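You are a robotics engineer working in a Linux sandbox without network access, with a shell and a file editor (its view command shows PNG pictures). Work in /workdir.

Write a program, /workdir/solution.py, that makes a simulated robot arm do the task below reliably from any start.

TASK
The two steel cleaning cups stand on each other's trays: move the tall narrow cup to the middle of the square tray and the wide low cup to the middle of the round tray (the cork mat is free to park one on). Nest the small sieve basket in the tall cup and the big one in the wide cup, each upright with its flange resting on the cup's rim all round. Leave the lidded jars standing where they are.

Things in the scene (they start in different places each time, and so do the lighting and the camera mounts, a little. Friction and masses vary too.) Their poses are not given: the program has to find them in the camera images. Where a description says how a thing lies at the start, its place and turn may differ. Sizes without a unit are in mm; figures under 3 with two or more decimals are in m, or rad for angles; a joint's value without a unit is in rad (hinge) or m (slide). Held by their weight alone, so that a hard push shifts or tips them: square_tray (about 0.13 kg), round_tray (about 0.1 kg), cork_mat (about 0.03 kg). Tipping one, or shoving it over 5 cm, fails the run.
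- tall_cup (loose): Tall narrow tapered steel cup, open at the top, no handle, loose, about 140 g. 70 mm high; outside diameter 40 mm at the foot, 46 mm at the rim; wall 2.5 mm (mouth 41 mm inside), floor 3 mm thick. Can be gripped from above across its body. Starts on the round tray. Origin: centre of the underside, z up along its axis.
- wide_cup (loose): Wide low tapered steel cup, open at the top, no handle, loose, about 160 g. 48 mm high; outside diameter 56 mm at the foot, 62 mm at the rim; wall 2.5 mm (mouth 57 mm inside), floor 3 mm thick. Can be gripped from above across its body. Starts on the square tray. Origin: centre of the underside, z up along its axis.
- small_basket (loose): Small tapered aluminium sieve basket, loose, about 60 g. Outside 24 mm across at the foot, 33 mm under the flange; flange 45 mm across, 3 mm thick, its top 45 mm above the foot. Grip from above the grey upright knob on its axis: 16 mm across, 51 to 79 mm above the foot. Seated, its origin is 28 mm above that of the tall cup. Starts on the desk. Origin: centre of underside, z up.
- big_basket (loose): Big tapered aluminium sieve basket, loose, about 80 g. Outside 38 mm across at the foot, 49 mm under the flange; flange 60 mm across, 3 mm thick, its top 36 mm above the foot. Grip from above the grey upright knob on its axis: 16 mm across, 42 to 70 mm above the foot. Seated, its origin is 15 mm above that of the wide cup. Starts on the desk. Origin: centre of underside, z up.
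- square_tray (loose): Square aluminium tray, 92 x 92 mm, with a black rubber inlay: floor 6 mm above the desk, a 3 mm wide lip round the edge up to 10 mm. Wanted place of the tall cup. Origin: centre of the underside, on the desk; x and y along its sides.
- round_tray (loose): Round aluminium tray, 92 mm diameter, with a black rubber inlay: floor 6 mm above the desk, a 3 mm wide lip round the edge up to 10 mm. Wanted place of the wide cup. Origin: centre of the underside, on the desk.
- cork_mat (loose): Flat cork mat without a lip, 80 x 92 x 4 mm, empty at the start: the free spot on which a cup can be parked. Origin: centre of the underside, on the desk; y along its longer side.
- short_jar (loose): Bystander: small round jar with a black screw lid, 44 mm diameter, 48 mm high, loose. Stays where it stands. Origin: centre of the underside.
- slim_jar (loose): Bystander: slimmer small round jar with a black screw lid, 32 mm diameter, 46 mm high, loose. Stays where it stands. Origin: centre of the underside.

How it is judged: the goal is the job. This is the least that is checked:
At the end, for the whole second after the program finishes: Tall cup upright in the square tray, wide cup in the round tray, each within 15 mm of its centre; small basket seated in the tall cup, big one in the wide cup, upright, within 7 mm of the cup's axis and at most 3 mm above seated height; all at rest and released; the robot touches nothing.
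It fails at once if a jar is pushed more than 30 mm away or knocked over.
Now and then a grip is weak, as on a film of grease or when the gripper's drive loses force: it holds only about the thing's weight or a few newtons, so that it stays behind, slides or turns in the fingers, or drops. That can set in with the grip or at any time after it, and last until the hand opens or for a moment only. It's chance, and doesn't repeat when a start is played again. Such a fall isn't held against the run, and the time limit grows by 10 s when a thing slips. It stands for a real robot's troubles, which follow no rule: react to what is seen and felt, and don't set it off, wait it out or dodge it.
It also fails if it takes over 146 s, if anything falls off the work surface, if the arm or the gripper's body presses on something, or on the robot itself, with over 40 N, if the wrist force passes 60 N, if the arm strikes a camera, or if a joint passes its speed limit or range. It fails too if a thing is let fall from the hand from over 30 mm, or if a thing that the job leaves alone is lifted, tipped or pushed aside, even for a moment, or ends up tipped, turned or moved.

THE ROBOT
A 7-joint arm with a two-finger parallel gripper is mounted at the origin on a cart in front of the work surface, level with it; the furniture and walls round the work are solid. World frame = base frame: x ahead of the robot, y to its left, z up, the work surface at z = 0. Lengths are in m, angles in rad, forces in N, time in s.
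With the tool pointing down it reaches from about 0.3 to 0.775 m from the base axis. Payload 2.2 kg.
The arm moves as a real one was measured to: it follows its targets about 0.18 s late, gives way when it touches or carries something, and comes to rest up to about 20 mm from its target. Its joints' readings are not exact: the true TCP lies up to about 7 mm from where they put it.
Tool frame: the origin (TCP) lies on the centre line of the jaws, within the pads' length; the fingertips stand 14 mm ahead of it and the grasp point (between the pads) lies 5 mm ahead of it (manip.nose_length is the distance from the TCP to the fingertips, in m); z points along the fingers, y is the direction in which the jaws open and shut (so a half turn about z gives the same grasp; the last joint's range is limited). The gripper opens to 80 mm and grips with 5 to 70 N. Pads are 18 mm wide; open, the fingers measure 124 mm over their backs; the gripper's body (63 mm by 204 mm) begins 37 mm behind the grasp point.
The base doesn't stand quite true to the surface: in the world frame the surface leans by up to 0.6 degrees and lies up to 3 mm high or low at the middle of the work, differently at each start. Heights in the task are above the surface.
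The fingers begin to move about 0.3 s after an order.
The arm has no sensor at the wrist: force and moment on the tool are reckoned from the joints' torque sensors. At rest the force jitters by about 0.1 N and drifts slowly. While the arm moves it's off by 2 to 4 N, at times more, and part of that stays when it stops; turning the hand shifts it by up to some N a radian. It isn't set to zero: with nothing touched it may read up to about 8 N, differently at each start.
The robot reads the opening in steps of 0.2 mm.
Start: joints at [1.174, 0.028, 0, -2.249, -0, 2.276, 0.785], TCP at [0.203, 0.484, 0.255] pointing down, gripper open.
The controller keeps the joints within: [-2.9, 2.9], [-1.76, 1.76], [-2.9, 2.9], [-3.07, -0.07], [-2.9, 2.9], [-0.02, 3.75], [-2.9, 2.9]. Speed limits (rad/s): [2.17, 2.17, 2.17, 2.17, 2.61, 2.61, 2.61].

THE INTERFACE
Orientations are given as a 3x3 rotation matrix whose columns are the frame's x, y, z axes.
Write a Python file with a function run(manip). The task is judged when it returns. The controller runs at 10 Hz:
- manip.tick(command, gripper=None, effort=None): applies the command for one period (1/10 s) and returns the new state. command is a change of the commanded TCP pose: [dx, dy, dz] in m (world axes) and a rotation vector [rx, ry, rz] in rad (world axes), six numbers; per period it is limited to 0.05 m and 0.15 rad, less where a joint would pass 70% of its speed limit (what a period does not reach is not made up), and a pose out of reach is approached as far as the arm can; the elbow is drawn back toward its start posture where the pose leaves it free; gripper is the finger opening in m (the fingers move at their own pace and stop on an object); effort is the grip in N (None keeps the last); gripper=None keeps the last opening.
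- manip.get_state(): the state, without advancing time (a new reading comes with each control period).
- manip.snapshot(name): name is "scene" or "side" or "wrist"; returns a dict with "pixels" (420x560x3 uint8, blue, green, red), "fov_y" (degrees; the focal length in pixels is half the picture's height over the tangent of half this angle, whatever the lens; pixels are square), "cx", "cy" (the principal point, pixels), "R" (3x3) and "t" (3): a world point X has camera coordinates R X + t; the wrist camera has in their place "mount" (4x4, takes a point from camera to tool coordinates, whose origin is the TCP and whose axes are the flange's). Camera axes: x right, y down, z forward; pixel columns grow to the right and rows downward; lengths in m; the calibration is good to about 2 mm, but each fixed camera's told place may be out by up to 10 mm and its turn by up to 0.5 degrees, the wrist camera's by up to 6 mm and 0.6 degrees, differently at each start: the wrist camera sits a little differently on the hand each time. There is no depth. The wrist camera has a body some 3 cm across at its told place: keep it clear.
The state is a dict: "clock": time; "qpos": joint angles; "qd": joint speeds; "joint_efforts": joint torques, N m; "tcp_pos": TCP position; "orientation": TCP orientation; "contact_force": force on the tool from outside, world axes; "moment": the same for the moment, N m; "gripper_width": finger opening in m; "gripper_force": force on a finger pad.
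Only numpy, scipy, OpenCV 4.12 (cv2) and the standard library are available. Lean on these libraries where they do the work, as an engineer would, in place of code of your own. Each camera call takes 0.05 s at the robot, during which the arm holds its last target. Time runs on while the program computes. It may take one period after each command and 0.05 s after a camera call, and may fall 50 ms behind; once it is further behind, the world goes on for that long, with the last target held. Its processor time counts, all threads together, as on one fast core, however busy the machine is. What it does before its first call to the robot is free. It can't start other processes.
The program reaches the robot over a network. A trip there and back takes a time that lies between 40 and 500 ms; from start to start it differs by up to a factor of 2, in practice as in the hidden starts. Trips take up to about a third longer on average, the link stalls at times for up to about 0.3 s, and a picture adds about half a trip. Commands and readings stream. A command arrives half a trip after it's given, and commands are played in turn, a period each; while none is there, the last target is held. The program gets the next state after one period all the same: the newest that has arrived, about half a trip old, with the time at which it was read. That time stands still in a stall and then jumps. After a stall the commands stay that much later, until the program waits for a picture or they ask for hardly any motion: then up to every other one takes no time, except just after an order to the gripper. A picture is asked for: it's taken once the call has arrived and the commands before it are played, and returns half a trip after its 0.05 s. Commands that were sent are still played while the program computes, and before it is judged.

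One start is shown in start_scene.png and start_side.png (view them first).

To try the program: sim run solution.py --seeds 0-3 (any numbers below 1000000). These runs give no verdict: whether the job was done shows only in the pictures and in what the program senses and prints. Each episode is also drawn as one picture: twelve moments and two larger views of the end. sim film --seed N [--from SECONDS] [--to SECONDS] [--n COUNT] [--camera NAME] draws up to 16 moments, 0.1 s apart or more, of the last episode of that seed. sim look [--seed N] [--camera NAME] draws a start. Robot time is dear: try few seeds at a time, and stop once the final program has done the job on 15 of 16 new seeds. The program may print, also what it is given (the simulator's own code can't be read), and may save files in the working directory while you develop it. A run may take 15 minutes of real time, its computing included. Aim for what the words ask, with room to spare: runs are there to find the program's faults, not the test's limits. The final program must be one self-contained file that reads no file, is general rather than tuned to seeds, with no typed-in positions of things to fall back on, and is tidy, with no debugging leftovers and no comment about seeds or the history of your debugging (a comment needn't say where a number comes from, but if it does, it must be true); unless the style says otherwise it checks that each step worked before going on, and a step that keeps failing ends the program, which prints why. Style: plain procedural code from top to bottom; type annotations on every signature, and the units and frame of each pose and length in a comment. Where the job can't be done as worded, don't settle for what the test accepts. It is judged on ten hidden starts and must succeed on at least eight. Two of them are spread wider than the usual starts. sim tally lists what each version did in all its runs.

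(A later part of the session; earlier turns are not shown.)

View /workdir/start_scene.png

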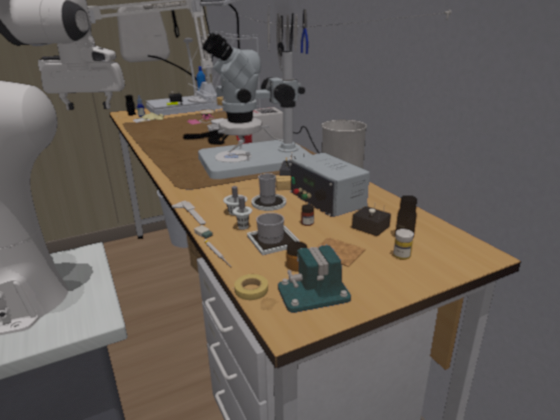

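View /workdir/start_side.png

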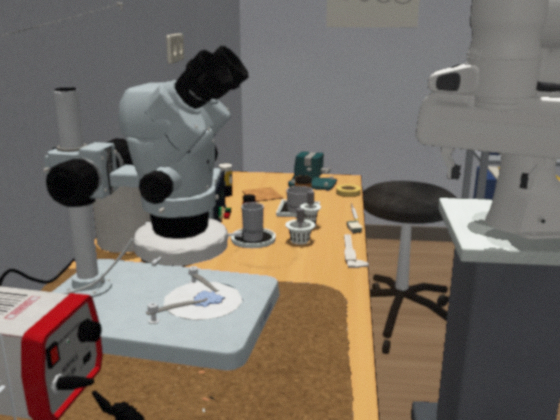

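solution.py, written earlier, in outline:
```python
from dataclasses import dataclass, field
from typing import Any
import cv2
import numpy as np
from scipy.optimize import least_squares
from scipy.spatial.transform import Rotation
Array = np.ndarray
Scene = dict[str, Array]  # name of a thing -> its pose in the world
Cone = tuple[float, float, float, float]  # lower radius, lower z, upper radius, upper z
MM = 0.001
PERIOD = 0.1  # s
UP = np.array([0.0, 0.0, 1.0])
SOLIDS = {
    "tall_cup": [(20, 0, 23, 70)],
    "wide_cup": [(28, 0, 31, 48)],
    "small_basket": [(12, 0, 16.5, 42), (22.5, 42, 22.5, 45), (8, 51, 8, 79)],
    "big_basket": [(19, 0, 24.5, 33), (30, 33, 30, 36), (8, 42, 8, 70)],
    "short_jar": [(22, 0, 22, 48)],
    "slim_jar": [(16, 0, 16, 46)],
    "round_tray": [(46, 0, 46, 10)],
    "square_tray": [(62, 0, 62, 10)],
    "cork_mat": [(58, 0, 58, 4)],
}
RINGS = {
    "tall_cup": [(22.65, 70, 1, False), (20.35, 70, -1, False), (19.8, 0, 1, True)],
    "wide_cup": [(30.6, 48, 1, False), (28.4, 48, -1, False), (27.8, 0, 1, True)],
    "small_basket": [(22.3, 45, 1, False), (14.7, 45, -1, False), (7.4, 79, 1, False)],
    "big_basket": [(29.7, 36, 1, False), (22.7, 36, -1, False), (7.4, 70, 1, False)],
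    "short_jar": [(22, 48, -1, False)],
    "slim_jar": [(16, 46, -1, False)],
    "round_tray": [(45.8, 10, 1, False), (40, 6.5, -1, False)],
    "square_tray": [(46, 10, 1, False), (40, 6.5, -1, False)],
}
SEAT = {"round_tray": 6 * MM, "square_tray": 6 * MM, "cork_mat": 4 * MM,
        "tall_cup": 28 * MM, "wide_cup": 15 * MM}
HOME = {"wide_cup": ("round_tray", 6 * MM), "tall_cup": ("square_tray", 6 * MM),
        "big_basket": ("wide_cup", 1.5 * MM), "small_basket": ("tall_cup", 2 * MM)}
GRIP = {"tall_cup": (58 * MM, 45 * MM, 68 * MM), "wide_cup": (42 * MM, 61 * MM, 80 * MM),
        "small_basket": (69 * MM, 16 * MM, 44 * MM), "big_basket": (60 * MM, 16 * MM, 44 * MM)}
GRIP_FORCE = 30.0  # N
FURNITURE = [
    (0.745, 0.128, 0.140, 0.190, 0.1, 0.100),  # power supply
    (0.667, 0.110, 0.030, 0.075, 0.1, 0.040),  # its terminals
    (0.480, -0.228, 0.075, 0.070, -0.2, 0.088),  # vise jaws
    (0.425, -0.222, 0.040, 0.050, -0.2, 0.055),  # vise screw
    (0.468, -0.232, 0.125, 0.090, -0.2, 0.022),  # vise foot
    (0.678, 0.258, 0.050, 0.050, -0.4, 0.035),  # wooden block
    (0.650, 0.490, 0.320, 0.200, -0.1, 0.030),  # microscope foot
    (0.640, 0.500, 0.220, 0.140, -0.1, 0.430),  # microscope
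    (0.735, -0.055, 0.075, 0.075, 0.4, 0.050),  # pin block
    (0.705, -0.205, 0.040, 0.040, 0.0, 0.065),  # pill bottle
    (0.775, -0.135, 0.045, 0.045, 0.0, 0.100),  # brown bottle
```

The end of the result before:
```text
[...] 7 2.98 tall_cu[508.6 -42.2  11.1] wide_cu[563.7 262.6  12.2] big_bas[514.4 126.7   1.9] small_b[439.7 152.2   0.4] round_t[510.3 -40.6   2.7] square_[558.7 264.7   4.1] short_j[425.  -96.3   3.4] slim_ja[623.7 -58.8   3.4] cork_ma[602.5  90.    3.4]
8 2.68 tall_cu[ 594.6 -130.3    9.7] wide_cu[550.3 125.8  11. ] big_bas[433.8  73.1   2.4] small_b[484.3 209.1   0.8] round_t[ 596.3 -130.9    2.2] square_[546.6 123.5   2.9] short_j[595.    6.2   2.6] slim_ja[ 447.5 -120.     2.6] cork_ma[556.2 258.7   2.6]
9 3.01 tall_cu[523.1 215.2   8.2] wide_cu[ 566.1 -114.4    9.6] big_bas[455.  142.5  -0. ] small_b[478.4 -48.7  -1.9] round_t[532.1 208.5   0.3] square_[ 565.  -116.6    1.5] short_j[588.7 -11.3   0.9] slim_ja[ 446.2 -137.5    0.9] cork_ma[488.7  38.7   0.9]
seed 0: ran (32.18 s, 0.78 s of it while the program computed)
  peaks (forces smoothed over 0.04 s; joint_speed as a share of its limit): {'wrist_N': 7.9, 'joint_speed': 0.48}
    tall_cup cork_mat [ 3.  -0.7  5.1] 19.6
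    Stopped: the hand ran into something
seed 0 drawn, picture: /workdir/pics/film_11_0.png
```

```bash
cd /workdir; cat > dev/show.py <<'E'
import pickle,sys;sys.path.insert(0,'.')
from solution import *
np.set_printoptions(linewidth=200,suppress=True,precision=1)
L=pickle.load(open(f'data/s{sys.argv[1]}.pkl','rb'));a=[float(x) for x in sys.argv[2:]]
t0,t1=(a+[0,999])[:2] if a else (0,999)
if a and len(a)<3:
    ev={}
    for e in L['ev']: ev.setdefault(e[0],[]).append(e[1:3])
    for i,(g,c,s,o,tr) in enumerate(L['ticks']):
        if t0<=s['clock']<=t1:
            if i in ev: print(ev[i])
            print(f"{s['clock']:.2f}",g[:3,3]*1000,'err',(s['tcp_pos']-g[:3,3])*1000,np.degrees(change_between(g,make_pose(s['tcp_pos'],s['orientation']))[3:]),'trim',tr*1000,'F',s['contact_force'],f"w {s['gripper_width']*1000:.1f} f {s['gripper_force']:.1f}")
tiles=[]
for i,(shot,s,m) in enumerate(L['shots']):
    if not t0<=s['clock']<=t1 or i==0: continue
    v=make_view(shot,s,m if i>3 else L['mount']);im=v.pixels.copy()
    for j,name,p,sup,ok,gs,reach,front,_ in L['fits']:
        if j==i:
            h=v.hand.copy()
            for o,q in front.items(): h|=silhouette(v,q,SOLIDS[o])
            pts,_=visible_edges(v,name,p,h)
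            for x in project(v.lens,v.camera,transform(p,pts)): cv2.circle(im,tuple(np.round(x*8).astype(int)),5,(0,255,0) if ok else (0,0,255),-1,cv2.LINE_AA,3)
            print(i,f"{s['clock']:.1f}",name,p[:3,3]*1000,'lean',np.degrees(p[:2,2]),f'sup {sup:.2f} n {len(pts)}','tool',transform(np.linalg.inv(v.tool),p[:3,3])*1000, f'yaw {yaw_of(v.tool):.2f}')
    cv2.putText(im,f"{i} {s['clock']:.1f}",(5,20),0,.6,(255,255,0),2)
    if i>3 or a: tiles.append(im)
tiles=tiles[-20:]
while len(tiles)%4: tiles.append(tiles[0]*0)
if tiles: cv2.imwrite('m.png',np.vstack([np.hstack(tiles[i:i+4]) for i in range(0,len(tiles),4)]))
E
python3 dev/show.py 0 7 40
```

View /workdir/m.png

```text
7.09 [460. -70. 270.] err [-3.6  0.9  2.2] [ 0.4 -3.1  0.1] trim [1.2 0.  0. ] F [ 6.   0.1 -4.5] w 80.0 f 0.0
7.19 [460. -70. 270.] err [-3.5  0.9  1.7] [ 0.4 -6.1  0. ] trim [ 1.7 -0.1  0. ] F [ 6.2  0.4 -4.3] w 80.0 f 0.0
7.29 [460. -70. 270.] err [-3.9  0.9  0.5] [ 0.4 -8.8 -0.2] trim [ 2.2 -0.3  0. ] F [ 6.2 -0.5 -5. ] w 78.9 f 0.0
7.39 [460. -70. 270.] err [-4.5  0.9 -0.2] [  0.4 -11.1  -0.3] trim [ 2.7 -0.4  0. ] F [ 6.3 -1.  -4.5] w 71.0 f 0.0
7.48 [462.8 -71.1 258.8] err [-7.9  1.8 11.4] [  0.6 -10.4  -3.1] trim [ 2.5 -0.4  0. ] F [ 7.3 -1.5 -5.2] w 68.4 f 0.0
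7.59 [468.8 -73.4 234.8] err [-14.2   3.8  36.6] [ 0.7 -5.7 -8.9] trim [ 2.4 -0.4  0. ] F [ 7.   0.  -4.8] w 68.1 f 0.0
7.69 [474.8 -75.8 210.8] err [-16.8   5.8  58.2] [  0.5  -2.7 -12.7] trim [ 2.3 -0.4  0. ] F [ 6.7  0.5 -3.1] w 68.1 f 0.0
7.79 [480.5 -78.  187.9] err [-17.4   8.2  67.3] [  0.6  -1.8 -14. ] trim [ 2.2 -0.3  0. ] F [ 6.3  1.3 -3.6] w 68.1 f 0.0
7.89 [485.8 -80.1 166.9] err [-17.7   8.9  65.7] [  0.9  -1.4 -13.9] trim [ 2.1 -0.3  0. ] F [ 6.1  0.7 -4.1] w 68.1 f 0.0
7.99 [490.3 -81.8 148.8] err [-17.5   8.2  57.7] [  1.   -1.1 -12.9] trim [ 2.  -0.3  0. ] F [ 4.9 -0.  -4.7] w 68.1 f 0.0
8.08 [493.8 -83.2 134.7] err [-17.6   7.2  48.5] [  0.9  -0.9 -11.5] trim [ 1.9 -0.3  0. ] F [ 5.5  2.2 -5.3] w 68.1 f 0.0
8.18 [496.1 -84.1 125.5] err [-15.9   5.6  35.9] [ 0.7 -0.6 -9.1] trim [ 1.8 -0.3  0. ] F [ 4.5  0.9 -5.4] w 68.1 f 0.0
8.28 [496.9 -84.4 122.2] err [-11.5   3.5  22.8] [ 0.4 -0.1 -6.1] trim [ 1.7 -0.3  0. ] F [ 3.9  1.9 -4.7] w 68.1 f 0.0
[('look', [])]
8.39 [496.9 -84.4 122.2] err [-5.4  1.4 10.1] [ 0.1  0.1 -2.9] trim [ 1.6 -0.2  0. ] F [ 3.5  1.7 -5. ] w 68.1 f 0.0
8.49 [496.9 -84.4 122.2] err [-1.8  0.1  2.2] [ 0.   0.3 -1.2] trim [ 1.5 -0.2  0. ] F [ 5.1  1.7 -5.3] w 68.1 f 0.0
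8.59 [496.9 -84.4 122.2] err [-0.  -0.4 -1.5] [ 0.   0.4 -0.5] trim [ 1.4 -0.2  0. ] F [ 4.5  2.2 -5.7] w 68.1 f 0.0
8.69 [496.9 -84.4 122.2] err [ 0.8 -0.2 -1.9] [ 0.1  0.4 -0.3] trim [ 1.4 -0.2  0. ] F [ 3.7  2.  -4.8] w 68.1 f 0.0
8.79 [496.9 -84.4 122.2] err [ 1.6  0.1 -1.6] [ 0.2  0.3 -0.2] trim [ 1.3 -0.2  0. ] F [ 4.3  2.  -5. ] w 68.1 f 0.0
8.89 [496.9 -84.4 122.2] err [ 1.9  0.4 -1.5] [ 0.3  0.3 -0.2] trim [ 1.1 -0.2  0. ] F [ 4.1  2.3 -4.9] w 68.1 f 0.0
9.16 [496.9 -84.5 121.1] err [ 2.4  0.6 -0.5] [ 0.4  0.1 -0.3] trim [ 0.7 -0.2  0. ] F [ 3.7  1.7 -5.1] w 68.1 f 0.0
9.25 [496.8 -84.7 118.1] err [2.6 0.7 2.6] [ 0.4  0.1 -0.3] trim [ 0.3 -0.3  0. ] F [ 3.5  1.6 -4.8] w 68.1 f 0.0
9.36 [496.6 -85.1 113.6] err [2.9 1.2 7. ] [ 0.5 -0.  -0.3] trim [-0.1 -0.4  0. ] F [ 4.2  2.  -4.7] w 68.1 f 0.0
9.45 [496.4 -85.5 107.9] err [ 2.6  1.6 11.9] [ 0.5 -0.1 -0.3] trim [-0.5 -0.5  0. ] F [ 3.6  1.6 -4.9] w 68.1 f 0.0
9.56 [496.2 -85.9 101.4] err [ 1.5  1.9 16.2] [ 0.5 -0.2 -0.3] trim [-0.9 -0.7  0. ] F [ 4.1  1.3 -4.9] w 68.1 f 0.0
9.65 [496.2 -86.   94.6] err [ 0.5  1.5 19.8] [ 0.5 -0.3 -0.3] trim [-1.1 -0.8  0. ] F [ 3.6  0.4 -4.4] w 68.1 f 0.0
9.76 [496.2 -86.   87.7] err [-0.5  0.9 21.5] [ 0.5 -0.3 -0.3] trim [-1.1 -1.   0. ] F [ 4.2  0.2 -4.7] w 68.1 f 0.0
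9.86 [496.2 -86.   81.2] err [-1.1  0.4 22. ] [ 0.4 -0.3 -0.3] trim [-1.  -1.1  0. ] F [ 4.3  1.3 -3.6] w 68.1 f 0.0
9.96 [496.2 -86.   75.5] err [-2.   0.1 20.7] [ 0.3 -0.2 -0.2] trim [-0.8 -1.2  0. ] F [ 3.9 -0.2 -3.3] w 68.1 f 0.0
10.06 [496.2 -86.   71. ] err [-2.9  0.  17.9] [ 0.3 -0.  -0.2] trim [-0.5 -1.2  0. ] F [ 3.7  2.2 -4.2] w 68.1 f 0.0
10.16 [496.2 -86.   68. ] err [-3.  -0.  14.2] [ 0.3  0.1 -0.2] trim [ 0.  -1.2  0. ] F [ 4.9  2.8 -4. ] w 68.1 f 0.0
10.26 [496.2 -86.   66.9] err [-2.6 -0.1  9.5] [ 0.3  0.1 -0.2] trim [ 0.5 -1.2  0. ] F [ 4.4  1.2 -4.9] w 68.1 f 0.0
10.36 [496.2 -86.   66.9] err [-2.  -0.2  4.9] [ 0.3  0.2 -0.2] trim [ 0.9 -1.2  0. ] F [ 4.4  0.8 -4. ] w 68.1 f 0.0
10.46 [496.2 -86.   66.9] err [-1.3 -0.2  1.8] [ 0.3  0.2 -0.2] trim [ 1.2 -1.2  0. ] F [ 4.5  2.3 -5.1] w 68.1 f 0.0
10.56 [496.2 -86.   66.9] err [-0.7 -0.2  0.3] [ 0.3  0.3 -0.2] trim [ 1.4 -1.2  0. ] F [ 3.9  2.6 -4.7] w 68.1 f 0.0
10.66 [496.2 -86.   66.9] err [ 0.1 -0.2  0.2] [ 0.4  0.2 -0.2] trim [ 1.5 -1.2 -0.1] F [ 4.7  1.9 -4.5] w 68.1 f 0.0
10.76 [496.2 -86.   66.9] err [ 0.7 -0.2  0.5] [ 0.4  0.1 -0.2] trim [ 1.5 -1.2 -0.1] F [ 3.9  2.1 -4. ] w 68.1 f 0.0
10.85 [496.2 -86.   66.9] err [ 1.  -0.1  0.6] [ 0.5  0.1 -0.2] trim [ 1.4 -1.2 -0.1] F [ 4.   2.5 -4. ] w 68.1 f 0.0
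[('move_jaws', [0.0])]
10.96 [496.2 -86.   66.9] err [1.1 0.  0.6] [ 0.5  0.1 -0.2] trim [ 1.3 -1.2 -0.1] F [ 4.1  2.5 -4.2] w 68.1 f 0.0
11.06 [496.2 -86.   66.9] err [1.1 0.1 0.6] [ 0.6  0.1 -0.3] trim [ 1.1 -1.2 -0.1] F [ 4.2  2.2 -4.3] w 68.1 f 0.0
11.16 [496.2 -86.   66.9] err [1.1 0.2 0.6] [ 0.7  0.1 -0.3] trim [ 0.9 -1.2 -0.1] F [ 3.7  2.3 -4.5] w 68.1 f 0.0
11.25 [496.2 -86.   66.9] err [1.1 0.2 0.5] [ 0.7  0.1 -0.3] trim [ 0.7 -1.2 -0.1] F [ 3.7  2.1 -4.7] w 68.1 f 0.0
11.36 [496.2 -86.   66.9] err [1.1 0.2 0.5] [ 0.8  0.  -0.3] trim [ 0.6 -1.2 -0.1] F [ 3.3  2.3 -4.8] w 61.8 f 0.0
11.46 [496.2 -86.   66.9] err [1.4 0.2 0.5] [ 0.8 -0.1 -0.4] trim [ 0.4 -1.2 -0.1] F [ 3.9  2.1 -4.8] w 52.3 f 0.0
11.56 [496.2 -86.   66.9] err [1.4 0.3 0.5] [ 0.8 -0.1 -0.4] trim [ 0.2 -1.2 -0.1] F [ 3.3  2.3 -3.9] w 44.8 f 29.9
11.66 [496.2 -86.   66.9] err [1.4 0.3 0.5] [ 0.9 -0.2 -0.4] trim [-0.1 -1.2 -0.1] F [ 4.   2.3 -4.8] w 44.8 f 29.9
[('place', ['tall_cup', 'cork_mat'])]
11.76 [496.2 -86.   68.7] err [ 1.2  0.3 -1.4] [ 0.9 -0.2 -0.4] trim [-0.3 -1.3 -0.1] F [ 4.   2.3 -4.9] w 44.8 f 29.9
11.86 [496.2 -86.   73.2] err [ 1.   0.3 -5.8] [ 0.9 -0.2 -0.3] trim [-0.5 -1.3 -0.1] F [ 4.4  2.6 -5.4] w 44.8 f 29.9
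11.96 [496.2 -86.   78.5] err [  0.5   0.2 -11.1] [ 0.8 -0.2 -0.1] trim [-0.6 -1.4 -0.1] F [ 5.1  2.4 -6.9] w 44.8 f 30.0
12.06 [496.2 -86.   83. ] err [ -0.2   0.3 -15.1] [ 0.6 -0.1  0.2] trim [-0.7 -1.4 -0.1] F [ 4.7  2.2 -7.9] w 44.8 f 30.0
12.16 [496.2 -86.   84.9] err [ -0.5   0.4 -14.7] [0.4 0.  0.1] trim [-0.7 -1.4 -0.1] F [ 4.7  2.3 -7.8] w 44.8 f 30.0
[('travel', ['tall_cup'])]
12.26 [496.2 -86.   89.6] err [ -0.3   0.5 -15.1] [0.3 0.  0.1] trim [-0.6 -1.5 -0.1] F [ 3.6  3.  -7.6] w 44.8 f 30.0
12.36 [496.2 -86.  100.9] err [  0.    0.7 -21.6] [ 0.3 -0.   0.1] trim [-0.6 -1.6 -0.1] F [ 3.4  3.2 -6.5] w 44.8 f 30.0
12.46 [496.2 -86.  114.5] err [  0.1   0.8 -30.8] [ 0.3 -0.   0.1] trim [-0.6 -1.7 -0.1] F [ 3.4  2.6 -7.6] w 44.8 f 30.0
12.56 [496.2 -86.  125.8] err [  0.2   1.  -36.6] [0.3 0.1 0.2] trim [-0.6 -1.8 -0.1] F [ 4.3  2.9 -7.9] w 44.8 f 30.0
12.66 [496.2 -86.  130.5] err [  0.5   1.  -32.2] [0.3 0.2 0.2] trim [-0.6 -1.9 -0.1] F [ 5.   2.2 -7.8] w 44.8 f 30.0
12.76 [496.7 -84.2 130.5] err [  0.6  -0.8 -20. ] [0.4 0.2 0.5] trim [-0.6 -1.9 -0.1] F [ 4.5  3.3 -6.6] w 44.8 f 30.0
12.86 [498.2 -79.  130.5] err [-0.3 -6.1 -8. ] [0.4 0.  1.2] trim [-0.5 -1.8 -0.1] F [ 4.8  1.4 -6. ] w 44.8 f 30.0
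12.95 [500.4 -71.  130.5] err [ -2.2 -14.2  -0.9] [ 0.4 -0.1  2.3] trim [-0.5 -1.7 -0.1] F [ 4.7  0.6 -5.6] w 44.8 f 30.0
13.06 [503.3 -60.4 130.5] err [ -5.  -24.4   0.4] [ 0.4 -0.1  3.4] trim [-0.5 -1.6 -0.1] F [ 5.5  0.5 -6.4] w 44.8 f 30.0
13.16 [506.4 -47.5 130.5] err [ -8.2 -33.9  -0.9] [0.4 0.1 4.4] trim [-0.5 -1.5 -0.1] F [ 4.8  0.7 -6.5] w 44.8 f 30.0
13.26 [509.5 -32.8 130.5] err [-10.5 -40.9  -2.3] [0.4 0.2 5.4] trim [-0.4 -1.4 -0.1] F [ 3.3 -0.4 -7.9] w 44.8 f 30.0
13.36 [512.1 -16.5 130.5] err [-10.9 -45.4  -2.9] [0.5 0.3 6.3] trim [-0.4 -1.4 -0.1] F [ 3.1  0.5 -6.3] w 44.8 f 30.0
13.46 [513.4   1.  130.5] err [ -8.9 -48.4  -2.9] [0.4 0.2 7.1] trim [-0.4 -1.3 -0.1] F [ 2.6  1.9 -6.9] w 44.8 f 30.0
13.56 [513.1  19.1 130.5] err [ -5.4 -50.4  -2.7] [0.4 0.1 7.7] trim [-0.4 -1.2 -0.1] F [ 4.9  0.8 -7.6] w 44.8 f 30.0
13.66 [510.8  37.3 130.5] err [ -2.1 -51.3  -2.5] [0.3 0.1 8.1] trim [-0.4 -1.2 -0.1] F [ 4.6 -0.4 -7.7] w 44.8 f 30.0
13.76 [506.7  54.9 130.5] err [  2.2 -50.5  -2.5] [0.2 0.1 8.3] trim [-0.3 -1.1 -0.1] F [ 6.1  0.9 -8. ] w 44.8 f 30.0
13.86 [501.1  71.5 130.5] err [  7.2 -48.4  -2.5] [0.1 0.1 8.2] trim [-0.3 -1.1 -0.1] F [ 4.7  1.1 -5.4] w 44.8 f 30.0
13.96 [494.7  86.7 130.5] err [ 12.5 -45.1  -2.6] [0.1 0.1 7.9] trim [-0.3 -1.  -0.1] F [ 2.9  1.  -6. ] w 44.8 f 30.0
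14.05 [488.1 100.2 130.5] err [ 16.6 -42.5  -2.7] [0.  0.2 7.6] trim [-0.3 -1.  -0.1] F [ 5.6  1.4 -7. ] w 44.8 f 30.0
14.16 [481.9 111.9 130.5] err [ 17.8 -36.3  -3. ] [-0.   0.2  6.7] trim [-0.3 -0.9 -0.1] F [ 5.7  0.4 -6.8] w 44.8 f 30.0
14.26 [476.5 121.5 130.5] err [ 17.1 -31.1  -3.2] [-0.1  0.3  5.8] trim [-0.3 -0.9 -0.1] F [ 5.   0.5 -6.9] w 44.8 f 30.0
14.36 [472.3 128.8 130.5] err [ 14.6 -25.3  -3.2] [-0.1  0.3  4.8] trim [-0.2 -0.8 -0.1] F [ 5.9 -0.2 -7.2] w 44.8 f 30.0
14.46 [469.7 133.4 130.5] err [ 11.  -18.9  -3. ] [-0.1  0.3  3.7] trim [-0.2 -0.8 -0.1] F [ 5.7 -1.5 -7.5] w 44.8 f 30.0
14.56 [468.7 135.  130.5] err [  6.5 -11.8  -2.7] [-0.1  0.3  2.4] trim [-0.2 -0.7 -0. ] F [ 4.5 -1.3 -7.7] w 44.8 f 30.0
14.66 [468.7 135.  126.9] err [ 2.4 -5.6  1.2] [-0.1  0.3  1.2] trim [-0.2 -0.7 -0. ] F [ 5.8 -0.6 -8.5] w 44.8 f 30.0
14.76 [468.7 135.  117.7] err [-0.1 -2.2 10.6] [-0.1  0.3  0.6] trim [-0.2 -0.7 -0. ] F [ 5.5 -0.6 -8.2] w 44.8 f 30.0
14.85 [468.7 135.  105.7] err [-0.8 -1.4 21.9] [-0.1  0.2  0.2] trim [-0.2 -0.6 -0. ] F [ 5.9 -0.9 -7.4] w 44.8 f 30.0
14.96 [468.7 135.   93.7] err [-1.1 -1.4 30.7] [-0.  -0.   0.1] trim [-0.2 -0.6 -0. ] F [ 6.  -0.7 -6.6] w 44.8 f 30.0
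15.06 [468.7 135.   84.5] err [-1.4 -1.3 32.6] [ 0.  -0.2  0. ] trim [-0.  -0.4 -0. ] F [ 5.1 -1.2 -5.8] w 44.8 f 30.0
15.16 [468.7 135.   80.8] err [-2.1 -1.3 25.2] [ 0.  -0.2  0. ] trim [ 0.2 -0.2 -0. ] F [ 4.5 -1.8 -6.6] w 44.8 f 30.0
[('look', [])]
15.26 [468.7 135.   80.8] err [-3.5 -1.5 12.5] [ 0. -0. -0.] trim [ 0.5  0.  -0. ] F [ 5.5 -1.5 -6.9] w 44.8 f 30.0
15.36 [468.7 135.   80.8] err [-4.7 -1.6  1.9] [-0.   0.3 -0. ] trim [ 1.   0.3 -0. ] F [ 5.4 -1.6 -8.3] w 44.8 f 30.0
15.46 [468.7 135.   80.8] err [-4.  -1.4 -3.8] [-0.1  0.6 -0. ] trim [ 1.5  0.5 -0. ] F [ 4.9 -1.1 -8.1] w 44.8 f 30.0
15.56 [468.7 135.   80.8] err [-2.1 -0.9 -5.1] [-0.1  0.6 -0. ] trim [ 2.   0.8 -0. ] F [ 5.  -2.2 -7.9] w 44.8 f 30.0
15.66 [468.7 135.   80.8] err [-0.4 -0.4 -4.3] [-0.   0.5 -0. ] trim [ 2.3  0.9 -0. ] F [ 6.7 -1.3 -8.2] w 44.8 f 30.0
15.76 [468.7 135.   80.8] err [ 0.7 -0.1 -3.7] [-0.   0.3 -0. ] trim [ 2.4  1.  -0. ] F [ 7.1 -0.6 -7.7] w 44.8 f 30.0
15.86 [468.7 135.   80.8] err [ 1.3  0.  -3.3] [ 0.   0.3 -0. ] trim [ 2.3  1.  -0. ] F [ 6.  -0.7 -7.8] w 44.8 f 30.0
15.96 [468.7 135.   80.8] err [ 1.4  0.1 -3.2] [ 0.   0.3 -0. ] trim [ 2.1  1.  -0. ] F [ 6.  -0.3 -7.8] w 44.8 f 30.0
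16.24 [469.4 135.2  80.1] err [ 0.8 -0.1 -2.5] [-0.   0.3 -0. ] trim [ 1.8  1.  -0. ] F [ 5.8 -0.3 -7.7] w 44.8 f 30.0
16.33 [471.  135.7  78.4] err [-0.8 -0.6 -0.7] [-0.   0.3 -0. ] trim [ 1.7  0.9 -0. ] F [ 5.7 -0.3 -7.7] w 44.8 f 30.0
16.40 [471.6 135.9  75.3] err [-1.4 -0.8  2.4] [-0.   0.3  0. ] trim [ 1.7  0.9 -0. ] F [ 5.6 -0.3 -7.9] w 44.8 f 30.0
16.54 [471.6 135.9  71.6] err [-1.  -0.8  5.7] [-0.1  0.3  0. ] trim [ 1.6  0.8 -0. ] F [ 6.2 -0.1 -7.7] w 44.8 f 30.0
16.64 [471.6 135.9  68.2] err [-0.5 -0.6  7.7] [-0.1  0.3  0. ] trim [ 1.5  0.8 -0. ] F [ 5.6  0.6 -7.5] w 44.8 f 30.0
16.73 [471.6 135.9  65.8] err [-0.2 -0.6  7.7] [-0.1  0.3  0. ] trim [ 1.4  0.8 -0. ] F [ 5.6  0.4 -7.3] w 44.8 f 30.0
16.84 [471.6 135.9  64.8] err [-0.2 -0.6  4.8] [-0.1  0.3  0. ] trim [ 1.4  0.8 -0. ] F [ 6.3 -0.2 -7.6] w 44.8 f 30.0
16.94 [471.6 135.9  64.8] err [-0.1 -0.7  1.8] [-0.1  0.3 -0. ] trim [ 1.4  0.9 -0. ] F [ 3.3 -2.8  3. ] w 44.8 f 29.7
17.04 [471.6 135.9  64.8] err [ 0.9 -0.6  2. ] [-0.1  0.2 -0. ] trim [ 1.4  1.1 -0. ] F [ 5.  -2.1 -2.6] w 44.8 f 29.9
17.14 [471.6 135.9  64.8] err [ 1.1 -0.6  2.1] [-0.1  0.2 -0. ] trim [ 1.3  1.2 -0. ] F [ 5.2 -1.8 -3.6] w 44.8 f 29.9
17.24 [471.6 135.9  64.8] err [ 1.1 -0.6  2.1] [-0.1  0.2 -0. ] trim [ 1.1  1.3 -0. ] F [ 5.2 -1.9 -3.6] w 44.8 f 29.9
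[('move_jaws', [0.068])]
17.34 [471.6 135.9  64.8] err [ 1.1 -0.6  2.1] [-0.1  0.2  0. ] trim [ 0.9  1.3 -0. ] F [ 5.2 -2.1 -3.6] w 44.8 f 29.9
17.44 [471.6 135.9  64.8] err [ 1.1 -0.5  2.1] [-0.1  0.1  0. ] trim [ 0.8  1.4 -0. ] F [ 5.1 -2.4 -3.7] w 44.8 f 29.9
17.54 [471.6 135.9  64.8] err [ 1.2 -0.4  2.1] [-0.1  0.1  0. ] trim [ 0.6  1.5 -0. ] F [ 5.7 -2.3 -6. ] w 44.8 f 29.9
17.63 [471.6 135.9  64.8] err [ 1.1 -0.2  2.1] [-0.1  0.1  0.1] trim [ 0.4  1.6 -0. ] F [ 5.4 -2.2 -6.4] w 45.0 f 17.2
17.73 [471.6 135.9  64.8] err [ 0.9 -0.   1.9] [-0.1 -0.   0.1] trim [ 0.2  1.6 -0. ] F [ 5.4 -1.7 -6.2] w 51.8 f 0.0
17.84 [471.6 135.9  64.8] err [0.8 0.3 1.9] [-0.1 -0.1  0.1] trim [ 0.1  1.6 -0. ] F [ 5.3 -1.1 -5.9] w 62.1 f 0.0
17.94 [471.6 135.9  64.8] err [0.6 0.5 1.8] [-0.1 -0.1  0.1] trim [-0.   1.5 -0. ] F [ 5.6 -1.4 -6. ] w 67.2 f 0.0
[('inspect', ['tall_cup'])]
18.03 [471.6 135.9  66.7] err [ 0.5  0.5 -0.1] [-0.1 -0.1  0.2] trim [-0.1  1.5 -0. ] F [ 5.9 -1.3 -5.5] w 67.9 f 0.0
18.14 [471.6 135.9  71.6] err [ 0.3  0.5 -5.2] [-0.1 -0.1  0.2] trim [-0.2  1.4 -0. ] F [ 5.9 -1.3 -5.5] w 68.1 f 0.0
18.24 [471.6 135.9  78.8] err [  0.4   0.5 -12.2] [-0.1 -0.1  0.2] trim [-0.3  1.3 -0. ] F [ 5.5 -1.4 -6.1] w 68.1 f 0.0
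18.34 [471.6 135.9  87.3] err [  0.9   0.6 -19.1] [-0.1 -0.2  0.2] trim [-0.3  1.2 -0. ] F [ 6.1 -2.5 -6.6] w 68.1 f 0.0
18.44 [471.6 135.9  96.3] err [  1.4   0.7 -23.8] [-0.1 -0.2  0.2] trim [-0.5  1.1 -0. ] F [ 5.9 -2.2 -5.3] w 68.1 f 0.0
18.54 [471.6 135.9 104.8] err [  2.    0.8 -25.2] [-0.1 -0.2  0.2] trim [-0.7  1.  -0. ] F [ 6.5 -1.  -4.3] w 68.1 f 0.0
18.64 [471.6 135.9 112. ] err [  2.6   0.8 -23.3] [-0.2 -0.2  0.2] trim [-1.   0.9 -0. ] F [ 5.2 -0.4 -5.8] w 68.1 f 0.0
18.74 [471.6 135.9 117. ] err [  2.8   0.7 -18.4] [-0.2 -0.2  0.2] trim [-1.5  0.7 -0. ] F [ 4.4 -0.9 -6.1] w 68.1 f 0.0
18.83 [471.6 135.9 118.8] err [  2.6   0.5 -11.8] [-0.2 -0.3  0.1] trim [-1.9  0.6 -0. ] F [ 5.5 -0.2 -5.6] w 68.1 f 0.0
[('look', [])]
18.94 [471.6 135.9 118.8] err [ 1.9  0.2 -3.8] [-0.2 -0.3  0.1] trim [-2.3  0.5 -0. ] F [ 7.3 -2.  -5.5] w 68.1 f 0.0
19.04 [471.6 135.9 118.8] err [ 1.  -0.1  0.8] [-0.2 -0.4  0.1] trim [-2.6  0.5 -0. ] F [ 7.1 -2.4 -5.4] w 68.1 f 0.0
19.14 [471.6 135.9 118.8] err [ 0.  -0.4  2.5] [-0.2 -0.5  0.1] trim [-2.8  0.5 -0. ] F [ 7.  -1.6 -5.4] w 68.1 f 0.0
19.24 [471.6 135.9 118.8] err [-1.1 -0.7  2.2] [-0.2 -0.4  0.1] trim [-2.8  0.6 -0. ] F [ 6.5 -0.6 -5.3] w 68.1 f 0.0
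19.34 [471.6 135.9 118.8] err [-2.  -1.   1.6] [-0.2 -0.3  0.1] trim [-2.6  0.7 -0. ] F [ 6.2 -0.9 -6.1] w 68.1 f 0.0
19.44 [471.6 135.9 118.8] err [-2.2 -1.   1.4] [-0.2 -0.3  0.1] trim [-2.3  0.9 -0. ] F [ 6.3 -1.  -6.1] w 68.1 f 0.0
[('pick', ['wide_cup']), ('travel', [])]
19.71 [475.2 132.8 118.2] err [-5.8  2.1  2. ] [-0.2 -0.3  1.1] trim [-2.2  0.8 -0. ] F [ 6.3 -0.9 -5.7] w 68.1 f 0.0
19.81 [484.7 124.4 116.7] err [-15.3  10.5   3.6] [-0.2 -0.3  3.6] trim [-2.1  0.8 -0. ] F [ 6.4 -1.  -5.9] w 68.1 f 0.0
19.91 [498.5 112.3 114.4] err [-27.7  21.9   5.8] [-0.2 -0.3  6.7] trim [-2.   0.7 -0. ] F [ 5.9 -0.3 -5.1] w 68.1 f 0.0
20.01 [514.9  97.9 111.6] err [-38.6  31.9   8. ] [-0.2 -0.3  9.3] trim [-1.9  0.7 -0. ] F [ 4.9  0.7 -5.2] w 69.1 f 0.0
20.11 [532.1  82.8 108.7] err [-45.7  37.9  10. ] [-0.2 -0.3 11. ] trim [-1.8  0.7 -0. ] F [ 5.1 -0.6 -4.5] w 77.0 f 0.0
20.21 [548.5  68.4 106. ] err [-48.4  39.2  11.1] [-0.2 -0.3 11.7] trim [-1.7  0.6 -0. ] F [ 4.5 -1.3 -5.2] w 79.6 f 0.0
20.31 [562.4  56.2 105.1] err [-46.2  35.9   9.8] [-0.3 -0.3 11.1] trim [-1.6  0.6 -0. ] F [ 5.6 -2.1 -4.9] w 80.0 f 0.0
20.41 [572.   47.8 105.1] err [-39.1  28.4   6.9] [-0.3 -0.3  9.3] trim [-1.5  0.6 -0. ] F [ 6.  -2.6 -5.7] w 80.0 f 0.0
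20.51 [575.6  44.7 105.1] err [-27.1  17.2   4. ] [-0.4 -0.2  6.3] trim [-1.4  0.5 -0. ] F [ 6.9 -3.1 -5.9] w 80.0 f 0.0
20.61 [575.6  44.7 103.3] err [-14.5   6.2   3.5] [-0.5 -0.1  3.3] trim [-1.4  0.5 -0. ] F [ 6.9 -3.  -5.5] w 80.0 f 0.0
20.71 [575.6  44.7 101.5] err [-6.   0.   3.6] [-0.5 -0.2  1.5] trim [-1.3  0.5 -0. ] F [ 6.6 -2.8 -6.1] w 80.0 f 0.0
[('look', [])]
20.80 [575.6  44.7 101.5] err [-2.  -1.9  2.2] [-0.5 -0.3  0.9] trim [-1.2  0.5 -0. ] F [ 5.6 -2.9 -4.3] w 80.0 f 0.0
20.91 [575.6  44.7 101.5] err [-0.9 -1.9  0.5] [-0.5 -0.2  0.9] trim [-1.2  0.4 -0. ] F [ 4.9 -3.  -5. ] w 80.0 f 0.0
21.00 [575.6  44.7 101.5] err [-1.  -1.6 -0.4] [-0.5 -0.2  0.9] trim [-1.   0.7 -0. ] F [ 4.8 -2.9 -4.5] w 80.0 f 0.0
21.11 [575.6  44.7 101.5] err [-1.  -1.1 -0.7] [-0.5 -0.1  0.9] trim [-0.9  1.  -0. ] F [ 4.9 -3.1 -4.4] w 80.0 f 0.0
21.20 [575.6  44.7 101.5] err [-0.9 -0.6 -0.5] [-0.5 -0.2  0.6] trim [-0.7  1.2 -0. ] F [ 4.7 -2.9 -4. ] w 80.0 f 0.0
21.30 [575.6  44.7 101.5] err [-0.8  0.1 -0.4] [-0.5 -0.2  0.3] trim [-0.6  1.3 -0. ] F [ 4.6 -2.4 -4.3] w 80.0 f 0.0
21.41 [575.6  44.7 101.5] err [-0.7  0.8 -0.3] [-0.4 -0.2  0.1] trim [-0.4  1.3 -0. ] F [ 4.9 -2.3 -3.6] w 80.0 f 0.0
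21.51 [575.6  44.7 101.5] err [-0.6  1.3 -0.3] [-0.3 -0.2  0. ] trim [-0.3  1.1 -0. ] F [ 4.9 -2.  -4.4] w 80.0 f 0.0
21.77 [575.6  44.6 100.3] err [-0.3  1.5  0.9] [-0.1 -0.2 -0.1] trim [-0.3  0.9 -0. ] F [ 5.5 -2.  -5. ] w 80.0 f 0.0
21.88 [575.5  44.3  97.1] err [-0.2  1.6  4. ] [-0.1 -0.2 -0.1] trim [-0.2  0.7 -0. ] F [ 5.4 -2.2 -4.9] w 80.0 f 0.0
21.98 [575.4  44.   92.4] err [-0.2  2.2  8.4] [-0.  -0.2 -0.1] trim [-0.2  0.5 -0. ] F [ 5.1 -1.9 -4.4] w 80.0 f 0.0
22.07 [575.3  43.5  86.5] err [-0.5  2.8 12.9] [ 0.1 -0.  -0.1] trim [-0.1  0.2 -0. ] F [ 5.2 -1.9 -4.2] w 80.0 f 0.0
22.15 [575.1  43.   80. ] err [-0.8  3.1 17.4] [ 0.2  0.1 -0.2] trim [-0.1  0.2 -0. ] F [ 5.4 -2.2 -4.7] w 80.0 f 0.0
22.15 [575.1  43.   73.2] err [-0.8  3.2 24.1] [ 0.2  0.1 -0.2] trim [-0.1  0.2 -0. ] F [ 5.4 -2.2 -4.7] w 80.0 f 0.0
22.38 [575.1  43.   66.6] err [-1.5  1.9 19. ] [ 0.2  0.2 -0.3] trim [ 0.  -0.3 -0. ] F [ 5.5 -1.6 -4.7] w 80.0 f 0.0
22.48 [575.1  43.   60.8] err [-1.7  1.5 19.9] [ 0.2  0.2 -0.4] trim [ 0.3 -0.5 -0. ] F [ 6.1 -2.5 -5.1] w 80.0 f 0.0
22.57 [575.1  43.   56. ] err [-1.5  1.5 21.7] [ 0.2  0.3 -0.4] trim [ 0.6 -0.8 -0. ] F [ 6.4 -3.3 -4.8] w 80.0 f 0.0
22.68 [575.1  43.   52.8] err [-1.3  1.6 20.9] [ 0.2  0.2 -0.4] trim [ 0.8 -1.  -0. ] F [ 5.7 -3.8 -5.6] w 80.0 f 0.0
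22.77 [575.1  43.   51.6] err [-1.3  1.5 16.9] [ 0.2  0.2 -0.4] trim [ 1.  -1.2 -0. ] F [ 6.5 -3.1 -5.4] w 80.0 f 0.0
22.88 [575.1  43.   51.6] err [-1.3  1.1 10.9] [ 0.2  0.2 -0.4] trim [ 1.2 -1.5 -0. ] F [ 5.8 -1.4 -4.9] w 80.0 f 0.0
22.98 [575.1  43.   51.6] err [-1.2  0.8  5.3] [ 0.2  0.2 -0.5] trim [ 1.4 -1.7 -0. ] F [ 6.  -3.7 -4.5] w 80.0 f 0.0
23.07 [575.1  43.   51.6] err [-0.8  0.5  1.2] [ 0.2  0.2 -0.5] trim [ 1.6 -1.8 -0. ] F [ 5.8 -5.3 -4.3] w 80.0 f 0.0
23.18 [575.1  43.   51.6] err [-0.4  0.3 -0.8] [ 0.3  0.3 -0.5] trim [ 1.8 -1.9 -0.2] F [ 5.4 -4.4 -5.4] w 80.0 f 0.0
23.27 [575.1  43.   51.6] err [ 0.2  0.2 -1. ] [ 0.3  0.3 -0.6] trim [ 1.8 -1.9 -0.1] F [ 5.  -3.8 -5.2] w 80.0 f 0.0
23.38 [575.1  43.   51.6] err [ 0.8  0.2 -0.6] [ 0.3  0.2 -0.6] trim [ 1.8 -1.9  0.1] F [ 5.1 -3.7 -4.9] w 80.0 f 0.0
23.48 [575.1  43.   51.6] err [ 1.2  0.1 -0.3] [ 0.3  0.2 -0.6] trim [ 1.7 -1.9  0.2] F [ 5.2 -3.7 -4.9] w 80.0 f 0.0
[('move_jaws', [0.0])]
23.57 [575.1  43.   51.6] err [ 1.4  0.  -0.3] [ 0.4  0.2 -0.5] trim [ 1.5 -1.9  0.2] F [ 5.3 -3.8 -4.9] w 80.0 f 0.0
23.68 [575.1  43.   51.6] err [ 1.3 -0.  -0.3] [ 0.4  0.2 -0.5] trim [ 1.3 -1.9  0.2] F [ 5.  -4.1 -4.8] w 80.0 f 0.0
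23.77 [575.1  43.   51.6] err [ 1.3 -0.1 -0.3] [ 0.4  0.2 -0.5] trim [ 1.1 -1.9  0.2] F [ 5.1 -4.1 -5. ] w 80.0 f 0.0
23.88 [575.1  43.   51.6] err [ 1.3 -0.1 -0.3] [ 0.4  0.2 -0.5] trim [ 0.8 -1.9  0.2] F [ 5.1 -4.  -4.5] w 80.0 f 0.0
23.98 [575.1  43.   51.6] err [ 1.3 -0.2 -0.3] [ 0.4  0.2 -0.4] trim [ 0.6 -1.9  0.2] F [ 5.  -4.  -5.2] w 80.0 f 0.0
24.06 [575.1  43.   51.6] err [ 1.2 -0.2 -0.3] [ 0.4  0.2 -0.4] trim [ 0.4 -1.9  0.2] F [ 5.3 -4.1 -5.6] w 76.6 f 0.0
24.06 [575.1  43.   51.6] err [ 1.2 -0.2 -0.3] [ 0.4  0.2 -0.4] trim [ 0.2 -1.9  0.2] F [ 5.3 -4.1 -5.6] w 76.6 f 0.0
24.06 [575.1  43.   51.6] err [ 1.2 -0.2 -0.3] [ 0.4  0.2 -0.4] trim [ 0.  -1.9  0.2] F [ 5.3 -4.1 -5.6] w 76.6 f 0.0
24.38 [575.1  43.   51.6] err [ 0.8 -0.3  0.1] [ 0.4 -0.  -0.3] trim [-0.2 -1.9  0.2] F [ 6.3 -4.5 -5.3] w 59.5 f 29.9
24.48 [575.1  43.   51.6] err [ 0.7 -0.3  0.1] [ 0.4 -0.  -0.3] trim [-0.3 -1.9  0.2] F [ 6.  -4.5 -5.2] w 59.5 f 29.9
[('place', ['wide_cup', 'round_tray'])]
24.57 [575.1  43.   53.5] err [ 0.6 -0.3 -1.8] [ 0.4 -0.  -0.3] trim [-0.4 -1.8  0.2] F [ 6.2 -4.2 -5.2] w 59.5 f 29.9
24.68 [575.1  43.   58. ] err [ 0.4 -0.3 -6.2] [ 0.4 -0.  -0.3] trim [-0.5 -1.8  0.2] F [ 6. -4. -5.] w 59.5 f 29.9
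24.77 [575.1  43.   63.3] err [  0.3  -0.3 -11.6] [ 0.4 -0.  -0.3] trim [-0.6 -1.7  0.2] F [ 5.5 -3.7 -5. ] w 59.5 f 29.9
24.88 [575.1  43.   67.8] err [  0.1  -0.4 -16. ] [ 0.4 -0.  -0.2] trim [-0.6 -1.7  0.2] F [ 5.4 -3.8 -5.6] w 59.5 f 29.9
24.98 [575.1  43.   69.6] err [ -0.3  -0.4 -17.8] [ 0.3 -0.  -0.1] trim [-0.6 -1.6  0.2] F [ 5.6 -4.1 -6.7] w 59.5 f 29.9
[('travel', ['wide_cup'])]
25.07 [575.1  43.   73.6] err [ -0.5  -0.5 -20.6] [ 0.2 -0.1  0.1] trim [-0.6 -1.5  0.2] F [ 5.4 -3.9 -7.5] w 59.5 f 29.9
25.18 [575.1  43.   82.2] err [ -0.4  -0.5 -26.1] [ 0.1 -0.1  0.1] trim [-0.5 -1.4  0.2] F [ 5.4 -3.7 -7.9] w 59.5 f 29.9
25.27 [575.1  43.   90.8] err [ -0.2  -0.5 -30.3] [-0.1 -0.1  0.1] trim [-0.4 -1.4  0.2] F [ 5.4 -4.2 -7.8] w 59.5 f 29.9
25.38 [575.1  43.   94.7] err [  0.   -0.5 -29.2] [-0.1 -0.1  0.1] trim [-0.4 -1.3  0.2] F [ 6.  -3.6 -6.9] w 59.5 f 29.9
25.48 [573.1  41.8  94.7] err [  2.1   0.8 -25.1] [-0.1 -0.1  0.6] trim [-0.4 -1.2  0.2] F [ 5.8 -3.4 -6.9] w 59.5 f 29.9
25.57 [567.3  38.2  94.7] err [  7.9   4.4 -20.4] [-0.1 -0.1  1.8] trim [-0.4 -1.1  0.1] F [ 5.5 -4.2 -7.1] w 59.5 f 29.9
25.68 [558.6  32.7  94.7] err [ 17.1  10.1 -12.7] [-0.1 -0.   3.7] trim [-0.3 -1.1  0.1] F [ 6.1 -3.5 -6.1] w 59.5 f 29.9
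25.77 [547.6  25.2  94.7] err [28.5 17.7 -6. ] [-0.1 -0.1  6.1] trim [-0.3 -1.   0.1] F [ 5.4 -3.2 -4.2] w 59.5 f 29.9
25.88 [535.6  15.6  94.7] err [39.7 27.2 -1.4] [-0.1 -0.4  8.6] trim [-0.3 -1.   0.1] F [ 5.3 -2.9 -5.3] w 59.5 f 29.9
25.98 [523.8   3.5  94.7] err [47.  37.6 -0.9] [-0.1 -0.2 11.1] trim [-0.3 -0.9  0.1] F [ 6.2 -3.4 -4.3] w 59.5 f 29.9
26.07 [514.2 -11.1  94.7] err [49.8 47.8 -2.1] [-0.2  0.1 13.3] trim [-0.3 -0.9  0.1] F [ 6.9 -2.5 -5.5] w 59.5 f 29.9
26.18 [508.1 -27.6  94.7] err [47.1 57.  -3.7] [-0.3  0.2 15. ] trim [-0.3 -0.8  0.1] F [ 5.8 -3.6 -6.9] w 59.5 f 29.9
26.27 [505.3 -44.2  94.7] err [39.2 64.  -4.8] [-0.4  0.3 15.8] trim [-0.3 -0.8  0.1] F [ 5.3 -3.1 -8.1] w 59.5 f 29.9
26.38 [504.7 -59.6  94.7] err [28.2 67.6 -5.1] [-0.4  0.4 15.7] trim [-0.2 -0.8  0.1] F [ 5.  -4.6 -6.4] w 59.5 f 29.9
26.48 [505.2 -72.9  94.7] err [16.7 66.9 -4.6] [-0.4  0.5 14.7] trim [-0.2 -0.7  0.1] F [ 4.3 -4.8 -6.9] w 59.5 f 29.9
26.57 [506.  -83.2  94.7] err [ 7.  61.3 -3.7] [-0.4  0.5 13. ] trim [-0.2 -0.7  0.1] F [ 4.3 -4.7 -6.3] w 59.5 f 29.9
26.68 [506.5 -90.   94.7] err [ 0.3 51.1 -2.5] [-0.4  0.5 10.8] trim [-0.2 -0.7  0.1] F [ 3.7 -4.6 -7.3] w 59.5 f 29.9
26.77 [506.8 -92.4  94.7] err [-2.9 37.  -1.6] [-0.4  0.5  8. ] trim [-0.2 -0.6  0.1] F [ 5.3 -6.4 -5.9] w 59.5 f 29.9
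26.88 [506.8 -92.4  90.9] err [-4.4 22.7  2.5] [-0.5  0.5  5.3] trim [-0.2 -0.6  0.1] F [ 3.5 -6.7 -7. ] w 59.5 f 29.9
26.92 [506.8 -92.4  82.4] err [-4.7 17.7 11.1] [-0.5  0.4  4.3] trim [-0.2 -0.6  0.1] F [ 3.6 -6.  -7.3] w 59.5 f 29.9
26.92 [506.8 -92.4  74. ] err [-4.7 17.7 19.5] [-0.5  0.4  4.3] trim [-0.2 -0.5  0.1] F [ 3.6 -6.  -7.3] w 59.5 f 29.9
27.18 [506.8 -92.4  70.2] err [-2.7 -0.3 22.8] [-0.6  0.3  0.9] trim [-0.2 -0.5  0.1] F [ 5.1 -5.1 -6.8] w 59.5 f 29.9
[('look', [])]
27.27 [506.8 -92.4  70.2] err [-2.6 -1.9 21. ] [-0.6  0.4  0.7] trim [ 0.3 -0.5  0.1] F [ 5.4 -5.1 -6.9] w 59.5 f 29.9
27.38 [506.8 -92.4  70.2] err [-2.7 -1.4 16.6] [-0.5  0.5  0.6] trim [ 0.7 -0.1  0.1] F [ 5.5 -5.9 -6.6] w 59.5 f 29.9
27.48 [506.8 -92.4  70.2] err [-3.1 -0.6  9.6] [-0.5  0.5  0.6] trim [1.1 0.1 0.1] F [ 3.9 -4.9 -5.4] w 59.5 f 29.9
27.57 [506.8 -92.4  70.2] err [-3.5 -0.2  2.8] [-0.5  0.6  0.7] trim [1.6 0.2 0.1] F [ 4.1 -5.1 -5.8] w 59.5 f 29.9
27.68 [506.8 -92.4  70.2] err [-3.8 -0.1 -2.4] [-0.4  0.9  0.7] trim [2.1 0.2 0.1] F [ 3.4 -5.  -7.3] w 59.5 f 29.9
27.77 [506.8 -92.4  70.2] err [-2.9 -0.4 -3.7] [-0.4  1.   0.7] trim [2.6 0.2 0.1] F [ 3.1 -5.8 -7.2] w 59.5 f 29.9
27.88 [506.8 -92.4  70.2] err [-1.8 -0.4 -3.2] [-0.4  0.9  0.6] trim [3.  0.2 0.1] F [ 2.9 -5.3 -6.7] w 59.5 f 29.9
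27.98 [506.8 -92.4  70.2] err [-0.8 -0.1 -2.6] [-0.4  0.8  0.4] trim [3.3 0.3 0.1] F [ 2.1 -5.6 -6.8] w 59.5 f 29.9
28.07 [506.8 -92.4  70.2] err [-0.1  0.4 -2.4] [-0.4  0.7  0.2] trim [3.4 0.3 0.1] F [ 2.6 -5.5 -6.3] w 59.5 f 29.9
28.18 [506.8 -92.4  70.2] err [ 0.3  0.9 -2.2] [-0.4  0.7  0.1] trim [3.4 0.2 0.1] F [ 2.6 -5.4 -6.8] w 59.5 f 29.9
28.27 [506.8 -92.4  70.2] err [ 0.7  1.1 -2. ] [-0.3  0.6 -0. ] trim [3.4 0.1 0.1] F [ 2.5 -5.6 -6.8] w 59.5 f 29.9
28.82 [506.8 -92.5  69.4] err [ 1.3  1.5 -1.3] [ 0.   0.5 -0.2] trim [ 3.2 -0.1  0.1] F [ 3.7 -5.1 -6.9] w 59.5 f 29.9
28.92 [506.9 -93.1  67.4] err [1.1 2.1 0.7] [ 0.   0.5 -0.2] trim [ 3.  -0.3  0.1] F [ 3.7 -5.3 -6.8] w 59.5 f 29.9
29.02 [507.  -93.5  64.4] err [1.  2.8 3.5] [ 0.1  0.5 -0.2] trim [ 2.8 -0.6  0.1] F [ 3.9 -5.  -6.3] w 59.5 f 29.9
29.12 [507.  -93.5  60.8] err [1.1 2.6 6.4] [ 0.3  0.5 -0.3] trim [ 2.6 -0.9  0.1] F [ 3.9 -5.8 -6.2] w 59.5 f 29.9
29.22 [507.  -93.5  56.9] err [0.9 1.8 8.3] [ 0.3  0.4 -0.4] trim [ 2.4 -1.2  0.1] F [ 3.8 -5.9 -6.8] w 59.5 f 29.9
29.32 [507.  -93.5  53.3] err [0.6 1.2 9. ] [ 0.3  0.4 -0.5] trim [ 2.2 -1.5  0.1] F [ 4.1 -5.8 -6.5] w 59.5 f 29.9
29.42 [507.  -93.5  50.3] err [0.2 0.8 8.2] [ 0.3  0.4 -0.6] trim [ 2.1 -1.7  0.1] F [ 4.3 -6.  -6.9] w 59.5 f 29.9
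29.52 [507.  -93.5  48.2] err [-0.   0.6  6.3] [ 0.3  0.4 -0.6] trim [ 2.1 -1.8  0.1] F [ 3.6 -5.8 -6.7] w 59.5 f 29.9
29.61 [507.  -93.5  47.4] err [-0.2  0.5  3.6] [ 0.3  0.4 -0.5] trim [ 2.1 -1.9  0.1] F [-4.1 -5.1 14.3] w 59.5 f 29.0
4 9.1 tall_cup [496.2 -86.2   8.9] lean [-0.   0.2] sup 0.98 n 174 tool [ -3.8   1.  111.8] yaw 0.63
5 16.1 tall_cup [467.3 134.2  17.6] lean [0.5 0.8] sup 0.93 n 60 tool [-2.6  0.9 60. ] yaw -0.00
6 19.6 tall_cup [471.8 134.3   7.9] lean [-0.3 -0.2] sup 0.89 n 173 tool [  1.8   0.2 112.4] yaw 0.00
7 21.7 wide_cup [575.4  43.    9.6] lean [-0.4 -0. ] sup 0.86 n 185 tool [ 1.2  2.5 91.6] yaw -0.49
8 28.7 wide_cup [506.9 -89.9  26.9] lean [0.5 0.2] sup 0.81 n 70 tool [-1.3  0.2 41.2] yaw -1.05
8 28.7 round_tray [505.8 -92.5   2.2] lean [-0.4  0.1] sup 0.92 n 102 tool [ 0.5  2.2 65.9] yaw -1.05
```

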